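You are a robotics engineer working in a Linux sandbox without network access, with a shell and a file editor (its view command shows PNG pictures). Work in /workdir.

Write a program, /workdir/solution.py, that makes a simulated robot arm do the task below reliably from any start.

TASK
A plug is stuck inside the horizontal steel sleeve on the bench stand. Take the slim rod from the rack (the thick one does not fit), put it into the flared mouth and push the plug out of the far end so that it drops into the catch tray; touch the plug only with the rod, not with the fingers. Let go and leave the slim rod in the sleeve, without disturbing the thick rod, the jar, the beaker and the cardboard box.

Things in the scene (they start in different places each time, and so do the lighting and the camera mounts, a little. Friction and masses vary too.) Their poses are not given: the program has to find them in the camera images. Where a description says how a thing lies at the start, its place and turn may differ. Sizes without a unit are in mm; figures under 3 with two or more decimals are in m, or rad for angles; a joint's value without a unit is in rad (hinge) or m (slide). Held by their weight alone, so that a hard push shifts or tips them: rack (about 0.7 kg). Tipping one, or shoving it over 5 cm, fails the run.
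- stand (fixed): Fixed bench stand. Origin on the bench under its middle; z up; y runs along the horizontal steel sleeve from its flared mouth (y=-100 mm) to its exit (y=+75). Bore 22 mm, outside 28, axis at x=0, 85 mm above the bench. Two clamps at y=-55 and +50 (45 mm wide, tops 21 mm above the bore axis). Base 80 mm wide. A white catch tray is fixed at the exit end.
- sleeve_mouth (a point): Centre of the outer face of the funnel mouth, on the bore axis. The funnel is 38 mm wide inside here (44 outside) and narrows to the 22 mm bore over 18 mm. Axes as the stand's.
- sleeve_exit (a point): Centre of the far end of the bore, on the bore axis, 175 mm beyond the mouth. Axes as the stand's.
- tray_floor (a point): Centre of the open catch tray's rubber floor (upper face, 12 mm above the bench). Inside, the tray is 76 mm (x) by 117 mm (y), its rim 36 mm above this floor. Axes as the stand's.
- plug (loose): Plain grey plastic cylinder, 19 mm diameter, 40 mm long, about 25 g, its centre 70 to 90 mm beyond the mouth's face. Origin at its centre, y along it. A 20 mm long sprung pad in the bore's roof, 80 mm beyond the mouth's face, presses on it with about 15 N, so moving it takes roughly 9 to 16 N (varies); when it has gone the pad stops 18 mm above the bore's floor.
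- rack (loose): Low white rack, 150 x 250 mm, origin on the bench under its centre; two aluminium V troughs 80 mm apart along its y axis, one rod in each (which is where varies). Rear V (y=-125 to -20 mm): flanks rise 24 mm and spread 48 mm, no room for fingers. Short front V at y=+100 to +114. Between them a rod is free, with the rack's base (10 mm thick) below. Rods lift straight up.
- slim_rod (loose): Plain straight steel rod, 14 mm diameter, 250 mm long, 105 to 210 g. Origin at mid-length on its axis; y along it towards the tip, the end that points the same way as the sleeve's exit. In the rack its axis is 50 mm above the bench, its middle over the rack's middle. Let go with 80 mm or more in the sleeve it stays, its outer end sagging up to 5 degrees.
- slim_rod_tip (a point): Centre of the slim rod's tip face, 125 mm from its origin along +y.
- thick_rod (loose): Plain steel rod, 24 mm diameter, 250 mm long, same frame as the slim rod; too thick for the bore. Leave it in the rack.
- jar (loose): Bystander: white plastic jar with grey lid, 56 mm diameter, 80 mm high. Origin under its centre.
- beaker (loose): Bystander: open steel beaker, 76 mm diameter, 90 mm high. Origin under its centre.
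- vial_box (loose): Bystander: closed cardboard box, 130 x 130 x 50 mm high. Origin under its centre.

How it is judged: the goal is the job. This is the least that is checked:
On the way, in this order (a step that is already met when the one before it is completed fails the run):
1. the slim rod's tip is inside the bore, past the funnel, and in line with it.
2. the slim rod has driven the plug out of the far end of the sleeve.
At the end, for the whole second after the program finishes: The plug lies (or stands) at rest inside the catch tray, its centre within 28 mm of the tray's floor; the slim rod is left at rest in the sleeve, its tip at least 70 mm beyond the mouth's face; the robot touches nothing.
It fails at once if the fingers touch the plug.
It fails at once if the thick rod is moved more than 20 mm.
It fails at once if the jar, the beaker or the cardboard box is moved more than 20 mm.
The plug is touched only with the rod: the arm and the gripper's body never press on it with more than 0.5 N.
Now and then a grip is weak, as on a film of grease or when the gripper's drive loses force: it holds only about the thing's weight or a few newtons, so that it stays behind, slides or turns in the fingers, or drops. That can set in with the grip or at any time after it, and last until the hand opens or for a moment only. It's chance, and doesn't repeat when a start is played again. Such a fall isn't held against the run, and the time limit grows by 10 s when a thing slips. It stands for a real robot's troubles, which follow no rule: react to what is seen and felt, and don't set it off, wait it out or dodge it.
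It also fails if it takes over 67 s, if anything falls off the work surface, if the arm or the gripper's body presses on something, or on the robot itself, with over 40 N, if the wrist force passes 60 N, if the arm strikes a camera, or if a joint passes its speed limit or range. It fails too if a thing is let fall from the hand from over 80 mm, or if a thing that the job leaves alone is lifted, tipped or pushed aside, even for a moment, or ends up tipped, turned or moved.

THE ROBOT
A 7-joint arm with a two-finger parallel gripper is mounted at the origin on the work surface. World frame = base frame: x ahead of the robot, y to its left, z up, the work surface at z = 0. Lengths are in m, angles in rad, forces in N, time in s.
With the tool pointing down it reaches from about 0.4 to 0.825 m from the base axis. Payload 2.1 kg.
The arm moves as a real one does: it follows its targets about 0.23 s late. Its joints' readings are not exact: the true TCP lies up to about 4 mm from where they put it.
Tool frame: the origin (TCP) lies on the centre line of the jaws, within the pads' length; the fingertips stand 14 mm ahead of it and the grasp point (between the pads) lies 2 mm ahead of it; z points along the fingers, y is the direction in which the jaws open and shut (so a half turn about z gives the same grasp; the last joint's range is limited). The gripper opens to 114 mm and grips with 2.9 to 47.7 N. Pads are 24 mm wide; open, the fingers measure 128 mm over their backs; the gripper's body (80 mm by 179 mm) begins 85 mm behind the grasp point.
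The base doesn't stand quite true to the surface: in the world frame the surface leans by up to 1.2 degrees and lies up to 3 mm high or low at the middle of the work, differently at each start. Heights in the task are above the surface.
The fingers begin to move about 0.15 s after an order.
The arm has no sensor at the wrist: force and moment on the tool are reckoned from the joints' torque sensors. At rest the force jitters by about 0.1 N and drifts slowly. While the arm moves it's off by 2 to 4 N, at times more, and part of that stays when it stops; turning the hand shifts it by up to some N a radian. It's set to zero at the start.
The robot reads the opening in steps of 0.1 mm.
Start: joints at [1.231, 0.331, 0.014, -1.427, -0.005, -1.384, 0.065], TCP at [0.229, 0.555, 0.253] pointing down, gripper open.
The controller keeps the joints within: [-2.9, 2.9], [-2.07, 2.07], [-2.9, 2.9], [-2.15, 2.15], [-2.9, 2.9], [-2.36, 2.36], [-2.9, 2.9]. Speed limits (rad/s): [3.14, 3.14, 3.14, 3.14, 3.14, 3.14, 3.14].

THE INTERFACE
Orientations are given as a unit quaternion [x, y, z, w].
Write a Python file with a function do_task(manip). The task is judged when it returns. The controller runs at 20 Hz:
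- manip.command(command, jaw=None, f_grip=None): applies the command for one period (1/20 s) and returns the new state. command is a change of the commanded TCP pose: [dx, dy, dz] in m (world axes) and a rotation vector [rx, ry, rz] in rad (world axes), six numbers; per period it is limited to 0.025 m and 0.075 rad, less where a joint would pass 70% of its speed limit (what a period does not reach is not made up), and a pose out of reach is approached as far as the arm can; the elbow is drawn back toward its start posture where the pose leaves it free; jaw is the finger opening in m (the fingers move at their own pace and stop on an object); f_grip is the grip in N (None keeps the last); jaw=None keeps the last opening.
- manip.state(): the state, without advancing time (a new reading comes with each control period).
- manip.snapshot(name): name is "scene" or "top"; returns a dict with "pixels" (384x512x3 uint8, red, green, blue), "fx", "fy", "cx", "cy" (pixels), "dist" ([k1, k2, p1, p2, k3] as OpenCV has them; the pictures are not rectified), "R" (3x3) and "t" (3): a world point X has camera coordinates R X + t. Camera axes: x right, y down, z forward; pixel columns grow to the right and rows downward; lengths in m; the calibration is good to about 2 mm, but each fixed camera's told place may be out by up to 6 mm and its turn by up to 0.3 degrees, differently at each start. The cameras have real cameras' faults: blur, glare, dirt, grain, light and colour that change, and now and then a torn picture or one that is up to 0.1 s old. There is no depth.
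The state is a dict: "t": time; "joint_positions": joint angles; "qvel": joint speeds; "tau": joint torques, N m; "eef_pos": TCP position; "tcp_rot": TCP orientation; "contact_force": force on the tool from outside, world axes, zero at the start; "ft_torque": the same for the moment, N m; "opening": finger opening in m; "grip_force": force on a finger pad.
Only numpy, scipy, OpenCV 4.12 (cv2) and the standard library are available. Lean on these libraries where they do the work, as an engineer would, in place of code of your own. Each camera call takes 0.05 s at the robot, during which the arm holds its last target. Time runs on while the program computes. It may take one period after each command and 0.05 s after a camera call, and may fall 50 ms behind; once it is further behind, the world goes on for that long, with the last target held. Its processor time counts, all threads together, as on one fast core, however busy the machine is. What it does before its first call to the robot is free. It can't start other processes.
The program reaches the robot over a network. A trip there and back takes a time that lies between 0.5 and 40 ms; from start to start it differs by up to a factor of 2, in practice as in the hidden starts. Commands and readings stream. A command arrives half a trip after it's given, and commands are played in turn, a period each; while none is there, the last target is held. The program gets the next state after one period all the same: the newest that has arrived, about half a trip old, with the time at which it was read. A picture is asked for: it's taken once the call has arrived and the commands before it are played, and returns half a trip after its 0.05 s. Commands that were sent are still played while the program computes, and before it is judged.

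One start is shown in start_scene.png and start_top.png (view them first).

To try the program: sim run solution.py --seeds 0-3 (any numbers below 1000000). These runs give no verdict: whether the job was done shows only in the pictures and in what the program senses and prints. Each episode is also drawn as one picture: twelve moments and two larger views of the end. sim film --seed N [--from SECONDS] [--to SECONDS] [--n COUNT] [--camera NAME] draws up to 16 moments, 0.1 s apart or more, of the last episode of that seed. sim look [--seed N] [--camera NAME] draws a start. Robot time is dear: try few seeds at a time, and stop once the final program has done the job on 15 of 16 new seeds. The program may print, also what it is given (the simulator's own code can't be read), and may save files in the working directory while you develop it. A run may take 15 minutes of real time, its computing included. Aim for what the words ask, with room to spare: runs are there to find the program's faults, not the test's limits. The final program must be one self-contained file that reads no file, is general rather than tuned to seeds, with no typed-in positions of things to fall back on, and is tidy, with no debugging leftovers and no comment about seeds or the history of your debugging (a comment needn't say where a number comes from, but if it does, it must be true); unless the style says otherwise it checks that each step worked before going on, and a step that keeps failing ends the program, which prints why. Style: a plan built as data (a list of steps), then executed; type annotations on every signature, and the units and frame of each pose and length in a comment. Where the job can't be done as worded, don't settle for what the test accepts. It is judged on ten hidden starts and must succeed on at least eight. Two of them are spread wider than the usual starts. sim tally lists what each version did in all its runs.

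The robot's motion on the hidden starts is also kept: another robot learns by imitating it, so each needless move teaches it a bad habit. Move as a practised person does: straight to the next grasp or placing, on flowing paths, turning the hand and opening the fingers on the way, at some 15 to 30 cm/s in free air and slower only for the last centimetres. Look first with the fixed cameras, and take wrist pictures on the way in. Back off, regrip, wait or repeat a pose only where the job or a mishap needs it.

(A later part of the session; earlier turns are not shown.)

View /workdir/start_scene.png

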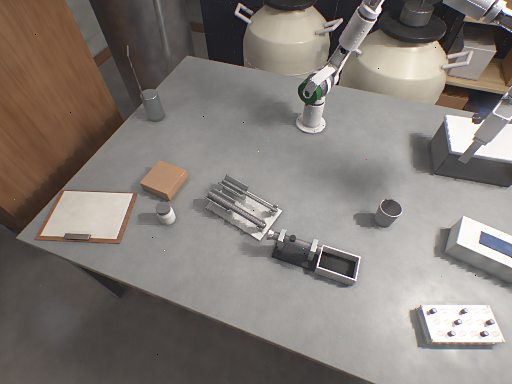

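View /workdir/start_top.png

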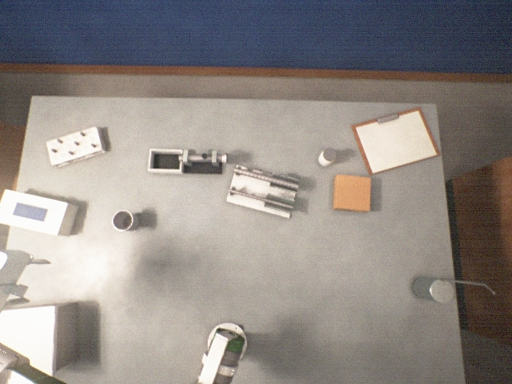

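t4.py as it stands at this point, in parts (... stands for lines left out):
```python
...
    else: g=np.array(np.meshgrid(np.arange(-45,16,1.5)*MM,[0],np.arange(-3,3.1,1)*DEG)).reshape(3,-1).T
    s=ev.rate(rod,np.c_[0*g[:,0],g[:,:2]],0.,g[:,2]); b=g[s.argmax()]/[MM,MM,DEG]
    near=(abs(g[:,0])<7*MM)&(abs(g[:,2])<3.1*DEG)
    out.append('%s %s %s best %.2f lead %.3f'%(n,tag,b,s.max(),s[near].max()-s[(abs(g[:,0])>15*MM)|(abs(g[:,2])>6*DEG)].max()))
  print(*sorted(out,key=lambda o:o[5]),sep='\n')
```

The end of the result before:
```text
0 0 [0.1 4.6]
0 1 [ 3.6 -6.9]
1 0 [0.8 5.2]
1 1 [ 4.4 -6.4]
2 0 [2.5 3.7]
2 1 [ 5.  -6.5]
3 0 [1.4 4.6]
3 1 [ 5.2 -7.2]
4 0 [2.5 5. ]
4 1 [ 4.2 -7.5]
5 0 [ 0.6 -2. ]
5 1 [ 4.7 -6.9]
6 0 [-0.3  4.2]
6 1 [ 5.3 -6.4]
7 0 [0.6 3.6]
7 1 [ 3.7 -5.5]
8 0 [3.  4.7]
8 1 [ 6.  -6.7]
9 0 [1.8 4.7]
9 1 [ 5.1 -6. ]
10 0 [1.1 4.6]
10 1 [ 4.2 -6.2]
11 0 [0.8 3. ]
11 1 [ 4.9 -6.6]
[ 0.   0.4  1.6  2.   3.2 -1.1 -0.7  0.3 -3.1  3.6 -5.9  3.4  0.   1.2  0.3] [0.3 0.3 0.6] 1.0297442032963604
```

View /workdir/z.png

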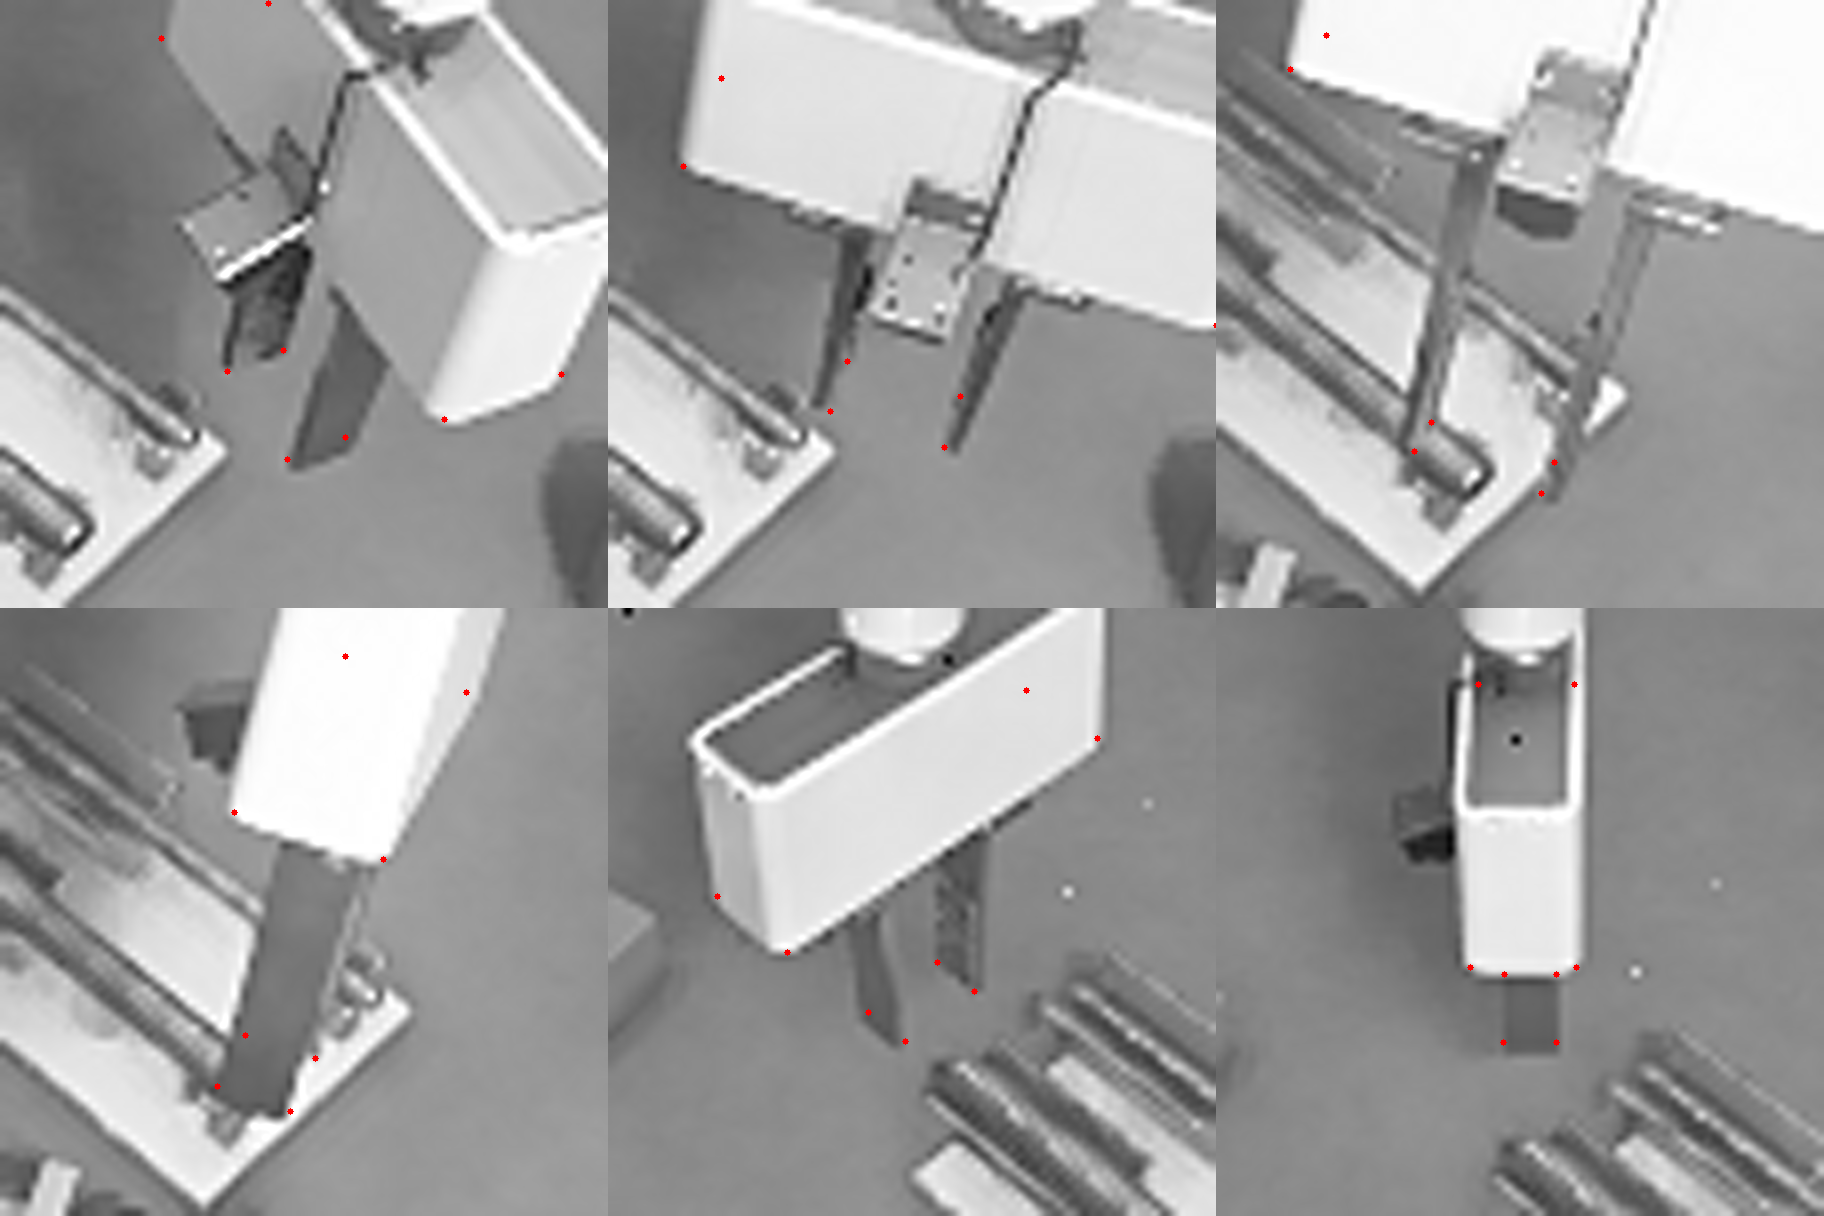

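```bash
cd /workdir; export OMP_NUM_THREADS=1 OPENBLAS_NUM_THREADS=1; python3 - <<'E'
s=open('solution.py').read()
def rep(a,b,n=1):
    global s
    assert s.count(a)>=1,a
    s=s.replace(a,b)
def between(a,b,new):
    global s
    i=s.index(a); j=s.index(b,i) if b else len(s); s=s[:i]+new+s[j:]
rep("from dataclasses import dataclass, field\n","from collections import Counter\nfrom dataclasses import dataclass, field\nfrom enum import Enum, auto\n")
between("WRIST_HEIGHT =","GRIP_FORCE","""WRIST_HEIGHT = 0.33                             # m above the TCP, roughly
WRIST_REACH = (0.42, 0.80)                      # m from the base axis, with some to spare
""")
between("# How the job is done.","# -----","""# How the job is done.
AIM_DEPTH = -20 * MM                            # where the rod is lined up
SEAT_DEPTH = 85 * MM                            # the rod stays by itself, the plug is still held
FINAL_DEPTH = 176 * MM                          # just past the exit
MIDDLE_GRIP, TAIL_GRIP = 3 * MM, -75 * MM       # the fingers' place along rod y
TCP_OVER_ROD = 5 * MM
FUNNEL_GAP = 8 * MM                             # least room between fingers and funnel
HOVER = 35 * MM                                 # above a grasp
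TRAVEL_HEIGHT = 0.19                            # m, world z of the TCP: clear of all on the bench
WIDE_JAW, NARROW_JAW = 44 * MM, 28 * MM
FREE_SPEED, CARRY_SPEED, NEAR_SPEED = 0.28, 0.22, 0.12      # m/s
TRIES = 4                                       # of any one step

# Attitudes of the rod in the sleeve: pitch (rad), and height (m) above the throat's centre.
Attitude = tuple[float, float]
NOSE_DOWN: Attitude = (-3 * DEG, -0.5 * MM)     # the tip passes under the pad, the tail over the jar
LEVEL: Attitude = (0.0, -2 * MM)                # between the pad and the bore's floor
LAID_DOWN: Attitude = (0.5 * DEG, -3 * MM)      # ready to be let go


class Stage(Enum):
    \"\"\"How things stand with the slim rod.\"\"\"

    UNSEEN = auto()
    LOST = auto()
    LOOSE = auto()
    GRASPED = auto()
    AT_MOUTH = auto()
    SEATED = auto()
    THROUGH = auto()
    LEFT = auto()


class Mishap(Exception):
    \"\"\"A step did not work, and has left things at `stage`.\"\"\"

    def __init__(self, why: str, stage: Stage) -> None:
        super().__init__(why)
        self.stage = stage


""")
between("def in_sleeve(","def sag_at",'''def in_sleeve(depth: float, attitude: Attitude) -> Array:
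    """Pose in the stand frame of a rod whose tip is `depth` m deep."""
    pitch, rise = attitude
    return pose(0, MOUTH_Y + THROAT, BORE_Z + rise, pitch=pitch) @ pose(y=depth - THROAT - ROD_LENGTH / 2)


''')
rep("""        return float(np.arctan2(5 * MM if depth < PAD_END else 4 * MM, min(depth, PAD_END) - THROAT))""",
"""        return float(np.arctan2((5 if depth < PAD_END else 4) * MM, min(depth, PAD_END) - THROAT))""")
between("def hand_shape(","def rectangle",'''def hand_shape(opening: float) -> Shape:
    """The gripper with its jaws `opening` mm apart: a white box, and a grey lid inside its rim."""
    lid = [f for f in rounded_bar(85.2, 19.5, 4.2, 183, 183.1) if f[:, 2].min() > 183.05]
    fingers = [f for x in (opening / 2, -opening / 2 - 6) for f in box(x, x + 6, -12.4, 12.4, -14, 102)]
    return Shape(rounded_bar(89, 23.3, 8, 102, 183), lid, post(0, 19.2, 183.2, 204.5),
                 post(0, 23.2, 204.5, 290), box(-14, 14, -56, -23.3, 94, 107), fingers)


''')
rep("181.3, 0, s, 0","183, 0, s, 0"); rep("y, 181.3, s","y, 183, s"); rep("y, 100.3)","y, 102)"); rep("scores.max() > 0.4","scores.max() > 0.6")
rep("2.3 * MM, 0.5 * DEG","2.8 * MM, 0.5 * DEG")
rep('''        """Homography from world''','''        """Homography from world''')
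between("class Relief:","# -----",'''class Relief:
    """World z (m) of the top of the bench, the stand and the rack with its thick rod."""

    CELL = 2 * MM
    CORNER = np.array([0.0, -0.8])  # m, world
    SIZE = np.array([550, 800])     # cells along x and y

    def __init__(self, stand: Array, rack: Array, side: int) -> None:
        xs, ys = (np.arange(n, dtype=np.float32) * self.CELL + start for n, start in zip(self.SIZE, self.CORNER))
        normal = stand[:3, 2]
        self.heights = ((normal @ stand[:3, 3] - normal[0] * xs - normal[1] * ys[:, None]) / normal[2])
        things = ((stand, stand_shape()), (rack, rack_shape(side, with_slim_rod=False)))
        faces = [place(frame, face) for frame, shape in things for face in shape.faces]
        for face in sorted(faces, key=lambda f: f[:, 2].max()):
            cv2.fillConvexPoly(self.heights, self.cells(face), float(face[:, 2].max()))

    def cells(self, points: Array) -> Array:
        return np.clip(np.round((points[..., :2] - self.CORNER) / self.CELL), 0, self.SIZE - 1).astype(np.int32)

    def under(self, points: Array) -> Array:
        """World z (m) of what is under world points (..., 2 or 3; m)."""
        cells = self.cells(points)
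        return self.heights[cells[..., 1], cells[..., 0]]

    def lift_for(self, hand: Array, opening: float) -> float:
        """How far (m) to raise the hand so that its fingers can shut from `opening` (m) untouched."""
        across = np.linspace(ROD_RADIUS, opening / 2 + FINGER_THICKNESS + 2 * MM, 12)
        along = np.linspace(-1, 1, 12) * (FINGER_HALF_WIDTH + 2 * MM)
        tips = place(hand, [(x, y, -FINGERTIP) for x in np.r_[-across, across] for y in along])
        return max(0.0, float((self.under(tips) - tips[:, 2]).max()) + 2 * MM)

    def cleared(self, hand: Array, opening: float) -> Array:
        """The hand pose, raised if need be until the fingertips are clear."""
        return raised(hand, self.lift_for(hand, opening))

    def resting(self, spots: Array) -> Array:
        """Rods (see `rod_ends`) as they would come to rest from (n x 3) world x m, y m and yaw rad."""
        along, slopes = np.linspace(-0.5, 0.5, 26) * ROD_LENGTH, np.linspace(-0.45, 0.45, 46 + 1)
        headings = np.c_[-np.sin(spots[:, 2]), np.cos(spots[:, 2])]
        floor = self.under(spots[:, None, :2] + along[:, None] * headings[:, None]) + ROD_RADIUS
        centres = np.array([(floor - slope * along).max(1) for slope in slopes])
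        return np.c_[spots[:, :2], centres.min(0), spots[:, 2], np.arctan(slopes[centres.argmin(0)])]


''')
rep("46 + 1","47")
between("HY=dict(c=5","def plug_in_tray",'''def hidden_by_robot(view: View, hand: Array, opening: float) -> Array:
    """Mask of what the gripper, the wrist and, roughly, the forearm hide."""
    outward = pose(*hand[:3, 3], yaw=float(np.arctan2(hand[1, 3], hand[0, 3])))
    parts = [place(hand, corners(90, -24, 24, 100, 184)), place(hand, corners(15, -57, 0, 90, 108)),
             place(hand, corners(opening / MM / 2 + 7, -13, 13, -14, 100)),
             place(hand, corners(24, -24, 24, 184, 330)),
             place(outward, np.r_[corners(45, 0, 90, 300, 380), corners(1, 0, 110, 430, 530) - (0.25, 0, 0)])]
    return np.max([silhouette(view, points, 1) for points in parts], 0)


def rod_ends(rods: Array) -> tuple[Array, Array]:
    """Tails and tips (m) of rods given as rows of centre x, y, z (m), yaw and pitch (rad)."""
    yaws, pitches = rods[:, 3], rods[:, 4]
    halves = np.c_[-np.sin(yaws) * np.cos(pitches), np.cos(yaws) * np.cos(pitches), np.sin(pitches)]
    return rods[:, :3] - halves * ROD_LENGTH / 2, rods[:, :3] + halves * ROD_LENGTH / 2


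class RodEvidence:
    """Rates guesses at the slim rod's pose.

    Where the rod is, a thin streak differs from the start picture, and looks the same all along.
    """

    PIECES = 50     # in which a rod is judged

    def __init__(self, views: list[View], hand: Array, opening: float, stand: Array) -> None:
        self.views = views
        self.layers = []    # per view: grey and its thin changes, both in units of noise; visibility
        for view in views:
            grey, backdrop = (cv2.GaussianBlur(picture, (0, 0), 0.7) for picture in (view.grey, view.backdrop))
            ratio = np.clip(128 + 80 * np.log((np.abs(grey) + 5) / (np.abs(backdrop) + 5)), 0, 255)
            shadows = (cv2.medianBlur(ratio.astype(np.uint8), 13).astype(np.float32) - 127.5) / 80
            thin = grey - backdrop * np.exp(shadows)
            noise = 5 + 3 * np.median(np.abs(thin))
            sleeve = silhouette(view, place(stand, corners(16, -100, 75, 69, 101)), 1)
            visible = 1 - (hidden_by_robot(view, hand, opening) | sleeve)
            self.layers.append(np.dstack([grey / noise, thin / noise, visible]))

    def rate(self, rods: Array, frame: Array) -> Array:
        """For rods in `frame` (see `rod_ends`): about the share seen less the share missed, summed over views."""
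        along = (np.arange(self.PIECES, dtype=np.float32)[:, None] + 0.5) / self.PIECES
        total = np.zeros(len(rods))
        for view, layers in zip(self.views, self.layers):
            a, b = (view.project(place(frame, ends)).astype(np.float32)[:, None] for ends in rod_ends(rods))
            axis = a + (b - a) * along
            across = (b - a)[..., ::-1] * np.float32((1, -1)) / np.linalg.norm(b - a, axis=2, keepdims=True)
            grey, thin, visible = np.moveaxis([cv2.remap(layers, axis + offset * across, None, cv2.INTER_LINEAR)
                                               for offset in (-3.6, -1.3, 0.0, 1.3, 3.6)], -1, 0)
            grey, visible = grey[1:4], visible[2]
            section = (grey * visible).sum(2, keepdims=True) / (visible.sum(1, keepdims=True) + 1e-3)
            unlike = 0.5 * np.abs(grey - section).mean(0)
            changed, beside = np.abs(thin[1:4]).mean(0), np.abs(thin[::4]).mean(0)
            total += (visible * ((changed - unlike - 0.4 * beside) / (changed + unlike + 1) - 0.1)).mean(1)
        return total

    def shift_from(self, rod: Array, slides: Array, rises: Array, pitches: Array, margin: float) -> Array | None:
        """The rod's pose in the frame `rod` where it should be, if it is seen elsewhere by `margin`.

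        Tried are all of `slides` (m along y), `rises` (m along z) and `pitches` (rad).
        """
        rods = np.array(np.meshgrid(0, slides, rises, 0, pitches)).reshape(5, -1).T
        ratings = self.rate(rods, rod)
        as_expected = (np.abs(rods[:, 1]) < 7 * MM) & (np.abs(rods[:, 4]) < 3.1 * DEG)
        if ratings.max() <= ratings[as_expected].max() + margin:
            return None
        return pose(*rods[ratings.argmax()])

    def search(self, relief: Relief) -> tuple[Array, float]:
        """The best-rated pose of a rod that lies anywhere, and its rating."""
        spots = [np.zeros((0, 3))]
        for view, layers in zip(self.views, self.layers):
            streaks = np.clip(128 + 40 * layers[..., 1] * layers[..., 2], 0, 255).astype(np.uint8)
            lines = cv2.createLineSegmentDetector().detect(streaks)[0]
            if lines is None:
                continue
            for height in np.array([7, 17, 45, 70]) * MM:
                ends = cv2.perspectiveTransform(lines.reshape(-1, 2, 2), linalg.inv(view.level(height)))
                middles, spans = ends.mean(1), ends[:, 1] - ends[:, 0]
                lengths = np.linalg.norm(spans, axis=1)
                in_reach = (middles[:, 0] > 0.25) & (np.linalg.norm(middles, axis=1) < 0.9)
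                for i in np.argsort(-lengths * in_reach)[:40]:
                    centres = middles[i] + np.linspace(-0.1, 0.1, 7)[:, None] * spans[i] / lengths[i]
                    spots.append(np.c_[centres, np.full(7, np.arctan2(-spans[i, 0], spans[i, 1]))])
        rods = relief.resting(np.vstack(spots))
        if not len(rods):
            return np.eye(4), -np.inf
        # Scatter guesses ever more closely about the best ones so far.
        ratings, chance = self.rate(rods, np.eye(4)), np.random.default_rng(0)
        for kept, scatter in ((60, 1.0), (30, 0.7), (15, 0.5), (8, 0.3), (4, 0.2)):
            best = np.argsort(-ratings)[:kept]
            parents = np.repeat(rods[best], 1200 // kept, axis=0)
            across, along, turn, rise, tilt = chance.normal(size=(5, len(parents))) * scatter
            steps = (7 * MM * across + 25j * MM * along) * np.exp(1j * parents[:, 3])
            children = relief.resting(parents[:, [0, 1, 3]] + np.c_[steps.real, steps.imag, 3 * DEG * turn])
            rods = np.r_[rods[best], children]
            ratings = np.r_[ratings[best], self.rate(children, np.eye(4))]
        return pose(*rods[ratings.argmax()]), float(ratings.max())


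''')
rep("across, along, turn, rise, tilt = chance.normal(size=(5,","across, along, turn = chance.normal(size=(3,")
between("def plug_in_tray","# -----",'''def plug_contrast(view: View, stand: Array, hidden: Array) -> float:
    """Grey levels by which the most plug-like new spot in the tray stands out, outside the mask `hidden`."""
    change = (view.grey - view.backdrop) * (1 - hidden)
    spots = cv2.GaussianBlur(change, (0, 0), 1.8) - cv2.GaussianBlur(change, (0, 0), 6)
    return float((np.abs(spots) * silhouette(view, place(stand, corners(30, 88, 189, 21, 21)), 0)).max())


''')
rep('raise RodLost("the rod has left the fingers")','raise Mishap("the rod has left the fingers", Stage.LOST)')
rep('''jaw: float | None = None, straight: float = 0.0) -> None:
        """Flow to `goal` past the world points `via` (m), turning after the first `straight` m."""''','''jaw: float | None = None, straight: float = 0.0, guard: float = 25.0) -> None:
        """Flow to `goal` past the world points `via` (m), turning after the first `straight` m.

        Stops where it is if the force on the hand changes by more than `guard` (N).
        """''')
rep("""        for share in np.arange(1, count + 1) / count:""","""        idle = self.force
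        for share in np.arange(1, count + 1) / count:""")
rep("""(1 - turn_from))), point), jaw)
""","""(1 - turn_from))), point), jaw)
            if np.linalg.norm(self.force - idle) > guard:
                self.command(self.hand)
                return
""")
between("    def let_go(","# -----",'''    def let_go(self, jaw: float) -> None:
        """Start opening to `jaw` (m), and return once the fingers are off the rod."""
        self.holding = False
        for _ in range(20):
            self.command(self.target, jaw)
            if self.opening > 2 * ROD_RADIUS + 2 * MM:
                return


''')
between("@dataclass\nclass Job:",None,open('steps.txt').read() if False else "")
open('head.py','w').write(s)
E
cat > steps.py <<'E'
@dataclass
class Job:
    """The robot, and what is known of the scene."""

    arm: Arm
    cameras: Cameras
    stage: Stage = Stage.UNSEEN
    failures: Counter[str] = field(default_factory=Counter)
    sightings: list[Sighting] = field(default_factory=list)
    calibrated: bool = False
    stand: Array = field(init=False)    # pose
    rack: Array = field(init=False)     # pose
    side: int = field(init=False)       # sign of the slim rod's x in the rack frame
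    relief: Relief = field(init=False)
    rod: Array | None = None            # pose where it fell; None while it's taken to be in its trough
    hold: Array = field(init=False)     # pose of the hand in the rod frame
    depth: float = 0.0                  # m, of the rod's tip at the end of the last push

    def set_scene(self, stand: Array, rack: Array, side: int) -> None:
        self.stand, self.rack, self.side = stand, rack, side
        self.relief = Relief(stand, rack, side)
        self.cameras.backdrops = [without_rod(s.view, self.trough(s.frame))
                                  for s in self.sightings if s.thing == "rack"]

    def trough(self, rack: Array) -> Array:
        """Pose of the slim rod in a rack at pose `rack`."""
        return rack @ pose(self.side * TROUGH_X, 0, TROUGH_Z)

    def held_rod(self, hand: Array) -> Array:
        """Pose of the rod with the hand at `hand`, unless it has slipped."""
        return hand @ linalg.inv(self.hold)

    def depth_of(self, rod: Array) -> float:
        """Depth (m) of the tip of a rod at pose `rod`."""
        return float(place(linalg.inv(self.stand) @ rod, (0, ROD_LENGTH / 2, 0))[1] - MOUTH_Y)

    def hand_for(self, depth: float, attitude: Attitude) -> Array:
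        """Hand pose that puts the held rod's tip `depth` m deep."""
        return self.stand @ in_sleeve(depth, attitude) @ self.hold

    def deepest(self) -> float:
        """Depth (m) that the present grip can reach."""
        return ROD_LENGTH / 2 - self.hold[1, 3] - FINGER_HALF_WIDTH - FUNNEL_GAP

    def sagging(self, depth: float) -> Array:
        """Pose of the rod let go at `depth` (m); its tail may come down on the rack or the bench."""
        levers = np.linspace(THROAT + 20 * MM, THROAT + ROD_LENGTH - depth, 30)
        underside = place(self.stand, [(0, MOUTH_Y + THROAT - s, BORE_Z - PLAY - ROD_RADIUS) for s in levers])
        room = np.min((underside[:, 2] - self.relief.under(underside)) / levers)
        return self.stand @ in_sleeve(depth, (float(np.clip(room, 0, sag_at(depth))), -PLAY))

    def evidence(self, views: list[View]) -> RodEvidence:
        return RodEvidence(views, self.arm.hand, self.arm.opening, self.stand)


def survey(job: Job) -> None:
    """Find rack and stand, and which trough the slim rod is in."""
    views = job.cameras.look(3)
    rough_rack = search_bench(views, RACK_SKETCH)
    rough_stand = search_bench(views, STAND_SKETCH, avoid=rough_rack[:2])
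    racks = {side: fit_on_bench(views, rack_shape(side), rough_rack) for side in (-1, 1)}
    side = min(racks, key=lambda s: racks[s][1])
    found = {"stand": fit_on_bench(views, stand_shape(), rough_stand)[0], "rack": racks[side][0]}
    for thing, (a, b) in found.items():
        if np.linalg.norm(a[:3, 3] - b[:3, 3]) > 30 * MM or abs(yaw_of(a) - yaw_of(b)) > 6 * DEG:
            raise Mishap(f"the cameras disagree about the {thing}", Stage.UNSEEN)
    job.sightings = [Sighting(i, views[i], thing, frame)
                     for thing, frames in found.items() for i, frame in enumerate(frames)]
    stand, rack, _ = reconcile(job.sightings)
    job.set_scene(stand, rack, side)


def grasp_on(job: Job, rod: Array, places: Array, jaw: float) -> Array:
    """Hand pose at the first of `places` (m along rod y) where the fingers have room, or the best."""
    hands = [rod @ pose(0, y, TCP_OVER_ROD) for y in places]
    lifts = np.array([job.relief.lift_for(hand, jaw) for hand in hands])
    best = np.argmin(np.maximum(lifts, FINGERTIP - TCP_OVER_ROD + 2.5 * MM))
    return raised(hands[best], lifts[best])


def plan_grasp(job: Job) -> tuple[Array, Array, float]:
    """Pose of the loose rod, pose of the hand that takes it, and the opening (m) to come with."""
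    rod = job.trough(job.rack) if job.rod is None else job.rod
    # The rod is round, so the hand may lean about it to keep the wrist within reach.
    distance = np.linalg.norm(rod[:2, 3])
    lean = (np.clip(distance, *WRIST_REACH) - distance) / WRIST_HEIGHT * (rod[:2, 0] @ rod[:2, 3]) / distance
    rod = rod @ pose(roll=float(lean))
    if job.rod is None:
        return rod, rod @ pose(0, MIDDLE_GRIP, TCP_OVER_ROD), WIDE_JAW
    places = MIDDLE_GRIP + np.array(sorted(range(-80, 41, 5), key=abs)) * MM
    jaws = (WIDE_JAW, NARROW_JAW)
    hands = [grasp_on(job, rod, places, jaw) for jaw in jaws]
    heights = [place(linalg.inv(rod), hand[:3, 3])[2] for hand in hands]
    choice = int(heights[1] < heights[0] - 2 * MM)
    if heights[choice] > FINGERTIP + 4 * MM:
        raise Mishap("the rod lies where the fingers have no room", Stage.LOST)
    half_turn = np.pi if yaw_of(rod) > 65 * DEG else 0.0    # spares the last joint's range
    return rod, hands[choice] @ pose(yaw=half_turn), jaws[choice]


def reach(job: Job) -> None:
    """Sweep over the bench to just above the rod, setting the fingers on the way."""
    _, hand, jaw = plan_grasp(job)
    goal = raised(hand, HOVER)
    height = np.clip(job.arm.target[2, 3], goal[2, 3], TRAVEL_HEIGHT)
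    job.arm.move(goal, FREE_SPEED, [np.r_[goal[:2, 3], height]], radius=0.14, jaw=jaw)
    job.arm.settle(3 * MM)
    if np.linalg.norm(job.arm.hand[:3, 3] - goal[:3, 3]) > 10 * MM:
        raise Mishap("the arm can't get above the rod", Stage.LOST)


def calibrate(job: Job) -> None:
    """See the hand in both cameras, once, to learn where things are in the arm's own terms."""
    if job.calibrated:
        return
    views = job.cameras.look()
    job.arm.command(job.arm.target)
    hand = job.arm.hand
    fits = [fit_hand(view, hand, job.arm.opening) for view in views]
    seen = [Sighting(i, views[i], "hand", frame) for i, frame in enumerate(fits) if frame is not None]
    if not seen:
        print("neither camera makes out the hand: going by their told poses")
    stand, rack, job.cameras.corrections = reconcile(job.sightings + seen, hand)
    job.set_scene(stand, rack, job.side)
    job.calibrated = True


def take_hold(job: Job, rod: Array) -> None:
    """Shut the fingers on the rod that is at pose `rod`."""
    if job.arm.shut() < ROD_RADIUS:
        raise Mishap("the fingers closed on nothing", Stage.LOST)
    job.arm.holding = True
    job.hold = linalg.inv(rod) @ job.arm.target


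def grasp(job: Job) -> None:
    """Come down on the loose rod and grip it."""
    arm = job.arm
    rod, goal, jaw = plan_grasp(job)
    arm.move(goal, NEAR_SPEED, [goal[:3, 3] + HOVER / 2 * UP], jaw=jaw, guard=9.0)
    arm.settle(6 * MM)
    take_hold(job, rod)
    if arm.opening > 3 * ROD_RADIUS:
        arm.holding = False
        arm.move(raised(arm.target, 1 * MM), NEAR_SPEED / 20, jaw=WIDE_JAW)
        arm.move(raised(arm.target, HOVER), NEAR_SPEED)
        if job.rod is None:
            job.set_scene(job.stand, job.rack, -job.side)
        raise Mishap("this is the thick rod", Stage.LOOSE if job.rod is None else Stage.LOST)


def carry(job: Job) -> None:
    """Lift the rod and bring its tip before the mouth, over the stand if that is in the way."""
    arm = job.arm
    goal = job.hand_for(AIM_DEPTH, NOSE_DOWN)
    go_over = job.rod is not None or job.depth_of(job.held_rod(arm.target)) > AIM_DEPTH + 10 * MM
    height = job.stand[2, 3] + (0.14 if go_over else 0.105)
    via = [np.r_[frame[:2, 3], height] for frame in ((arm.target, goal) if go_over else (arm.target,))]
    clear_of_rack = job.stand[2, 3] + 0.09 - arm.target[2, 3]
    arm.move(goal, CARRY_SPEED, via, radius=0.05 if go_over else 0.025, straight=clear_of_rack)
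    arm.settle(5 * MM)
    if np.linalg.norm(arm.hand[:3, 3] - goal[:3, 3]) > 15 * MM:
        raise Mishap("the rod caught on something on the way", Stage.GRASPED)


def aim(job: Job) -> None:
    """See whether the rod has slid or turned in the fingers, and if so line it up anew."""
    arm = job.arm
    evidence = job.evidence(job.cameras.look())
    rod = job.held_rod(arm.hand)
    margin = 0.02 if job.failures else 0.06
    rough = evidence.shift_from(rod, np.arange(-36, 37, 6) * MM, np.array([-4, 0, 4]) * MM,
                                np.arange(-30, 31, 2) * DEG, margin)
    if rough is not None:
        print(f"the rod has slid {rough[1, 3] / MM:.0f} mm and turned {rough[2, 1] / DEG:.0f} degrees in the fingers")
        job.hold = linalg.inv(rough) @ job.hold
        arm.move(job.hand_for(AIM_DEPTH, NOSE_DOWN), NEAR_SPEED)
        arm.settle(5 * MM)


def push(job: Job, goal: float, attitude: Attitude) -> bool:
    """Push the held rod `goal` m deep, easing it into `attitude`; True if the plug resisted unbroken.

    The arm is soft, so its target has to run ahead of it: the push goes by where the hand is.
    """
    arm, axes = job.arm, job.stand[:3, :3]
    first = ordered = job.depth_of(job.held_rod(arm.target))
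    askew = linalg.inv(job.hand_for(first, attitude)) @ arm.target
    idle, speed, give, resistances = arm.force, 0.0, np.zeros(3), [0.0]
    while (depth := job.depth_of(job.held_rod(arm.hand))) < goal - 5 * MM:
        force = (arm.force - idle) @ axes
        resistances.append(-force[1])
        if -force[1] > (7.0 if depth < NEAREST_PLUG - 12 * MM else 26.0) or ordered > goal + 80 * MM:
            job.depth = depth
            arm.move(job.hand_for(depth if job.stage is Stage.SEATED else AIM_DEPTH, attitude), NEAR_SPEED, guard=40.0)
            raise Mishap(f"the rod is blocked, {depth / MM:.0f} mm deep, by {-force[1]:.0f} N", job.stage)
        speed = min(speed + arm.ACCELERATION * PERIOD, float(np.clip(2 * (goal - depth), 0.025, 0.07)))
        ordered += speed * PERIOD
        give += (force - np.clip(force, -4, 4)) * (1, 0, 1) * 0.8 * MM * PERIOD     # yield sideways
        left = 1 - eased((ordered - first) / (25 * MM))
        rest = rigid(Rotation.from_rotvec(left * turn_of(askew).as_rotvec()), left * askew[:3, 3])
        arm.command(pose(*(axes @ give)) @ job.hand_for(ordered, attitude) @ rest)
    felt = np.array(resistances)
    return bool(felt.max() > 4.5 and felt[np.argmax(felt > 4.5):].min() > 3.0)


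def lay_down(job: Job, depth: float, attitude: Attitude) -> None:
    """Take the load off the rod at once, `depth` m deep in `attitude`, and lower it onto the bore."""
    job.arm.command(job.hand_for(depth, attitude))
    job.arm.move(job.relief.cleared(job.hand_for(depth, LAID_DOWN), NARROW_JAW), NEAR_SPEED)


def gauge_depth(job: Job, views: list[View], most_slip: float, margin: float) -> None:
    """Note the rod's depth: by the hand, unless its tail is seen up to `most_slip` m further back."""
    job.arm.command(job.arm.target)
    rod = job.held_rod(job.arm.hand)
    slip = job.evidence(views).shift_from(rod, np.arange(6 * MM, -most_slip, -2 * MM), np.array([-3, 0]) * MM,
                                          np.arange(-3, 3.1, 1.5) * DEG, margin)
    job.depth = job.depth_of(rod if slip is None else rod @ slip)
    if slip is not None:
        print(f"the rod has slid back {-slip[1, 3] / MM:.0f} mm in the fingers")


def seat(job: Job) -> None:
    """Push the rod in until it will stay by itself."""
    goal = min(SEAT_DEPTH, job.deepest())
    resisted = push(job, goal, NOSE_DOWN)
    lay_down(job, goal - 2 * MM, NOSE_DOWN)
    gauge_depth(job, job.cameras.look(), goal - NEAREST_PLUG + 10 * MM, 0.04 if resisted else 0.01)


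def regrip(job: Job) -> None:
    """Let the rod go, and take it again as near its tail as need be."""
    arm = job.arm
    arm.let_go(NARROW_JAW)
    rod = job.sagging(job.depth)
    start = place(linalg.inv(rod), arm.target[:3, 3])
    nearest = ROD_LENGTH / 2 - job.depth - FINGER_HALF_WIDTH - FUNNEL_GAP - 20 * MM
    goal = grasp_on(job, rod, np.arange(TAIL_GRIP, max(nearest, TAIL_GRIP + MM), 5 * MM), NARROW_JAW)
    if arm.target[2, 3] > job.stand[2, 3] + BORE_Z + HOVER:
        via = [np.r_[goal[:2, 3], arm.target[2, 3]]]
    else:
        stops = np.linspace(start[1], place(linalg.inv(rod), goal[:3, 3])[1], 4)[1:-1]
        via = [job.relief.cleared(rod @ pose(0, y, TCP_OVER_ROD), NARROW_JAW)[:3, 3] for y in stops]
    arm.move(goal, 0.15, via, guard=9.0)
    arm.settle(8 * MM)
    take_hold(job, rod)


def eject(job: Job) -> None:
    """Push the plug out, and see that it lies in the tray."""
    arm, before = job.arm, job.depth
    if before < PAD_START + 5 * MM:     # the tip has yet to get under the pad
        arm.move(job.hand_for(before, NOSE_DOWN), NEAR_SPEED)
        push(job, SEAT_DEPTH, NOSE_DOWN)
    goal = min(FINAL_DEPTH, job.deepest())
    push(job, goal, LEVEL)
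    lay_down(job, goal - 1 * MM, LEVEL)
    for _ in range(2):
        views = job.cameras.look()
        contrasts = [plug_contrast(view, job.stand, hidden_by_robot(view, arm.hand, arm.opening)) for view in views]
        if max(contrasts) > PLUG_CONTRAST:
            return
    gauge_depth(job, views, goal - before + 25 * MM, 0.0)
    if job.depth < FINAL_DEPTH - 10 * MM:
        raise Mishap(f"the plug isn't out: the rod is only {job.depth / MM:.0f} mm deep", Stage.SEATED)
    print("the rod is through, but the plug can't be made out in the tray")


def leave(job: Job) -> None:
    """Let go and lift the hand clear."""
    arm = job.arm
    arm.let_go(WIDE_JAW)
    arm.move(raised(arm.target, 0.06), CARRY_SPEED)
    arm.settle(10 * MM)
    if arm.opening < NARROW_JAW:
        raise Mishap("the fingers haven't opened", Stage.THROUGH)


def find_rod(job: Job) -> None:
    """Lift the hand out of the way and look where the rod has got to."""
    arm = job.arm
    x, y = arm.target[:2, 3]
    over_trough = np.linalg.norm((x, y) - job.trough(job.rack)[:2, 3]) < 25 * MM and not job.failures["grasp"]
    aside = 0.12 if job.failures["find the rod"] else 0.0
    arm.move(pose(x, y + aside, TRAVEL_HEIGHT, yaw=yaw_of(arm.target)), CARRY_SPEED,
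             [np.array([x, y, TRAVEL_HEIGHT])], jaw=NARROW_JAW, straight=HOVER)
    arm.settle(5 * MM)
    evidence = job.evidence(job.cameras.look(3))

    depths = np.arange(30, 181, 2) * MM
    in_bore = np.array([(*rod[:3, 3], yaw_of(rod), np.arcsin(rod[2, 1])) for rod in map(job.sagging, depths)])
    ratings = evidence.rate(in_bore, np.eye(4))
    in_trough = evidence.rate(np.zeros((1, 5)), job.trough(job.rack))[0]
    fallen, rating = evidence.search(job.relief)
    print("FIND", ratings.max(), depths[ratings.argmax()], in_trough, over_trough, rating, fallen[:3, 3], yaw_of(fallen))
    if job.depth > PAD_START or (job.depth > 0 and ratings.max() + 0.1 > rating):
        job.depth, job.stage = float(depths[ratings.argmax()]), Stage.SEATED
    elif over_trough and in_trough + 0.1 > rating:
        job.rod, job.depth = None, 0.0
    elif rating > 0.15:
        job.rod, job.depth = fallen @ pose(yaw=0.0 if fallen[:3, 1] @ job.stand[:3, 1] > 0 else np.pi), 0.0
    else:
        raise Mishap("the rod is nowhere to be seen", Stage.LOST)


# ---------------------------------------------------------------------------------------------
# The plan


@dataclass(frozen=True)
class Step:
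    """Done when things stand at `before`; unless it says otherwise it leaves them at `after`."""

    name: str
    action: Callable[[Job], None]
    before: Stage
    after: Stage


PLAN = [
    Step("survey", survey, Stage.UNSEEN, Stage.LOOSE),
    Step("find the rod", find_rod, Stage.LOST, Stage.LOOSE),
    Step("reach", reach, Stage.LOOSE, Stage.LOOSE),
    Step("calibrate", calibrate, Stage.LOOSE, Stage.LOOSE),
    Step("grasp", grasp, Stage.LOOSE, Stage.GRASPED),
    Step("carry", carry, Stage.GRASPED, Stage.AT_MOUTH),
    Step("aim", aim, Stage.AT_MOUTH, Stage.AT_MOUTH),
    Step("seat", seat, Stage.AT_MOUTH, Stage.SEATED),
    Step("regrip", regrip, Stage.SEATED, Stage.SEATED),
    Step("eject", eject, Stage.SEATED, Stage.THROUGH),
    Step("leave", leave, Stage.THROUGH, Stage.LEFT),
]


def execute(plan: Sequence[Step], job: Job) -> None:
    """Run the steps that apply, in order; after a mishap, start over from how things then stand."""
    while job.stage is not Stage.LEFT:
        for step in plan:
            if step.before is not job.stage:
                continue
            try:
                step.action(job)
            except Mishap as mishap:
                job.stage = mishap.stage
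                job.failures[step.name] += 1
                print(f"{step.name}: {mishap}")
                if job.failures[step.name] == TRIES:
                    print(f"giving up: '{step.name}' has failed {TRIES} times")
                    return
                break
            if job.stage is step.before:
                job.stage = step.after
    print("done")


def do_task(manip: Any) -> None:
    execute(PLAN, Job(Arm(manip), Cameras(manip)))
E
python3 - <<'E'
s=open('head.py').read()+open('steps.py').read()
a=s.index("def fit_on_bench"); b=s.index("def fit_hand")
s=s[:a]+'''def fit_on_bench(views: list[View], shape: Shape, guess: Array) -> tuple[list[Array], float]:
    """Per view, the pose of a thing at z = 0 near `guess` (x m, y m, yaw rad); and the joint misfit."""
    fits = [fit_shape(view, shape, lambda p: pose(p[0], p[1], yaw=p[2]), guess,
                      np.array([1.5 * MM, 1.5 * MM, 0.015]), (1.3, 0.7, 0.4)) for view in views]
    return [frame for frame, _ in fits], float(np.prod([misfit for _, misfit in fits]))


'''+s[b:]
s=s.replace("TRIES = 4 ","PLUG_CONTRAST = 15.0                            # grey levels by which the plug shows in the tray\nTRIES = 4 ")
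open('solution.py','w').write(s)
E
cat > t4.py <<'E'
from rp import *
from multiprocessing import Pool
def one(n):
  o=n; ims=[]
  for tag,V,arm,j in looks(n):
    if tag in('aim','seat','eject'):
        o+=' | '+tag+' plug %s'%np.round([plug_contrast(v,j['stand'],hidden_by_robot(v,arm.hand,arm.opening)) for v in V])
    if tag not in('aim','seat'): continue
    ev=RodEvidence(V,arm.hand,arm.opening,j['stand']); rod=arm.hand@linalg.inv(j['hold'])
    if tag=='aim':
        g=np.array(np.meshgrid(0,np.arange(-36,37,6)*MM,np.array([-4,0,4])*MM,0,np.arange(-30,31,2)*DEG)).reshape(5,-1).T; ims.append(evimg(ev,rod[:3,3],[(rod,(0,255,0))]))
    else: g=np.array(np.meshgrid(0,np.arange(-44,31,2)*MM,np.array([-3,0])*MM,0,np.arange(-3,3.1,1.5)*DEG)).reshape(5,-1).T
    s=ev.rate(g,rod); b=g[s.argmax()][[1,2,4]]/[MM,MM,DEG]
    near=(abs(g[:,1])<7*MM)&(abs(g[:,4])<3.1*DEG)
    o+=' %s best %.2f'%(b,s.max())
    o+=' lead %.3f'%(s[near].max()-s[(abs(g[:,1])>15*MM)|(abs(g[:,4])>6*DEG)].max()) if tag=='aim' else ' false %.3f true22 %.3f'%(s[g[:,1]<-7*MM].max()-s[near].max(),s[g[:,1]<10*MM].max()-s[g[:,1]>15*MM].max())
  return o,ims[0]
with Pool(4) as p: R=p.map(one,sys.argv[1:])
print(*[r[0] for r in R],sep='\n'); cv2.imwrite('z.png',np.vstack([r[1] for r in R[-7:]]))
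E
python3 t4.py r00{5..9} r01{0..4}
```

View /workdir/z.png

```text
r005 | aim plug [ 4. 18.] [ 0.  0. -2.] best 0.35 lead 0.086 | seat plug [4. 5.] [ 8. -3.  0.] best 0.06 false -0.046 true22 0.017 | eject plug [ 3. 58.]
r006 | aim plug [16. 15.] [0. 0. 0.] best 0.39 lead 0.061 | seat plug [17. 17.] [ 4.  -3.  -1.5] best 0.25 false -0.044 true22 0.034 | eject plug [15. 72.]
r007 | aim plug [6. 3.] [0. 0. 0.] best 0.34 lead 0.049 | seat plug [3. 3.] [10.   0.   1.5] best 0.18 false -0.035 true22 0.008 | eject plug [ 1. 39.]
r008 | aim plug [1. 2.] [ 0. -4.  0.] best 0.36 lead 0.048 | seat plug [1. 3.] [4. 0. 0.] best 0.18 false -0.039 true22 0.024 | eject plug [ 3. 62.]
r009 | aim plug [7. 7.] [24.  0. -4.] best 0.20 lead -0.007 | seat plug [ 6. 11.] [ 4.  0. -3.] best 0.12 false -0.038 true22 0.018 | eject plug [ 7. 25.]
r010 | aim plug [7. 5.] [ 0.  0. -2.] best 0.36 lead 0.059 | seat plug [9. 7.] [-4.  0. -3.] best 0.19 false -0.007 true22 0.062 | eject plug [ 9. 68.]
r011 | aim plug [13.  1.] [ 0. -4. -4.] best 0.32 lead 0.031 | seat plug [11.  3.] [-2.  0. -3.] best 0.19 false -0.024 true22 0.032 | eject plug [48. 55.]
r012 | aim plug [9. 5.] [ 36.   4. -10.] best 0.03 lead -0.038 | seat plug [18. 17.] [-10.  -3.   3.] best 0.10 false 0.004 true22 0.027 | eject plug [21. 37.]
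r013 | aim plug [4. 5.] [ 0. -4.  0.] best 0.21 lead 0.021 | seat plug [ 3. 14.] [30. -3.  3.] best 0.04 false -0.018 true22 -0.011 | eject plug [23. 48.]
r014 | aim plug [5. 5.] [0. 0. 6.] best 0.17 lead -0.002 | seat plug [3. 6.] [-4. -3.  3.] best 0.16 false -0.001 true22 0.036 | eject plug [ 3. 59.]
```

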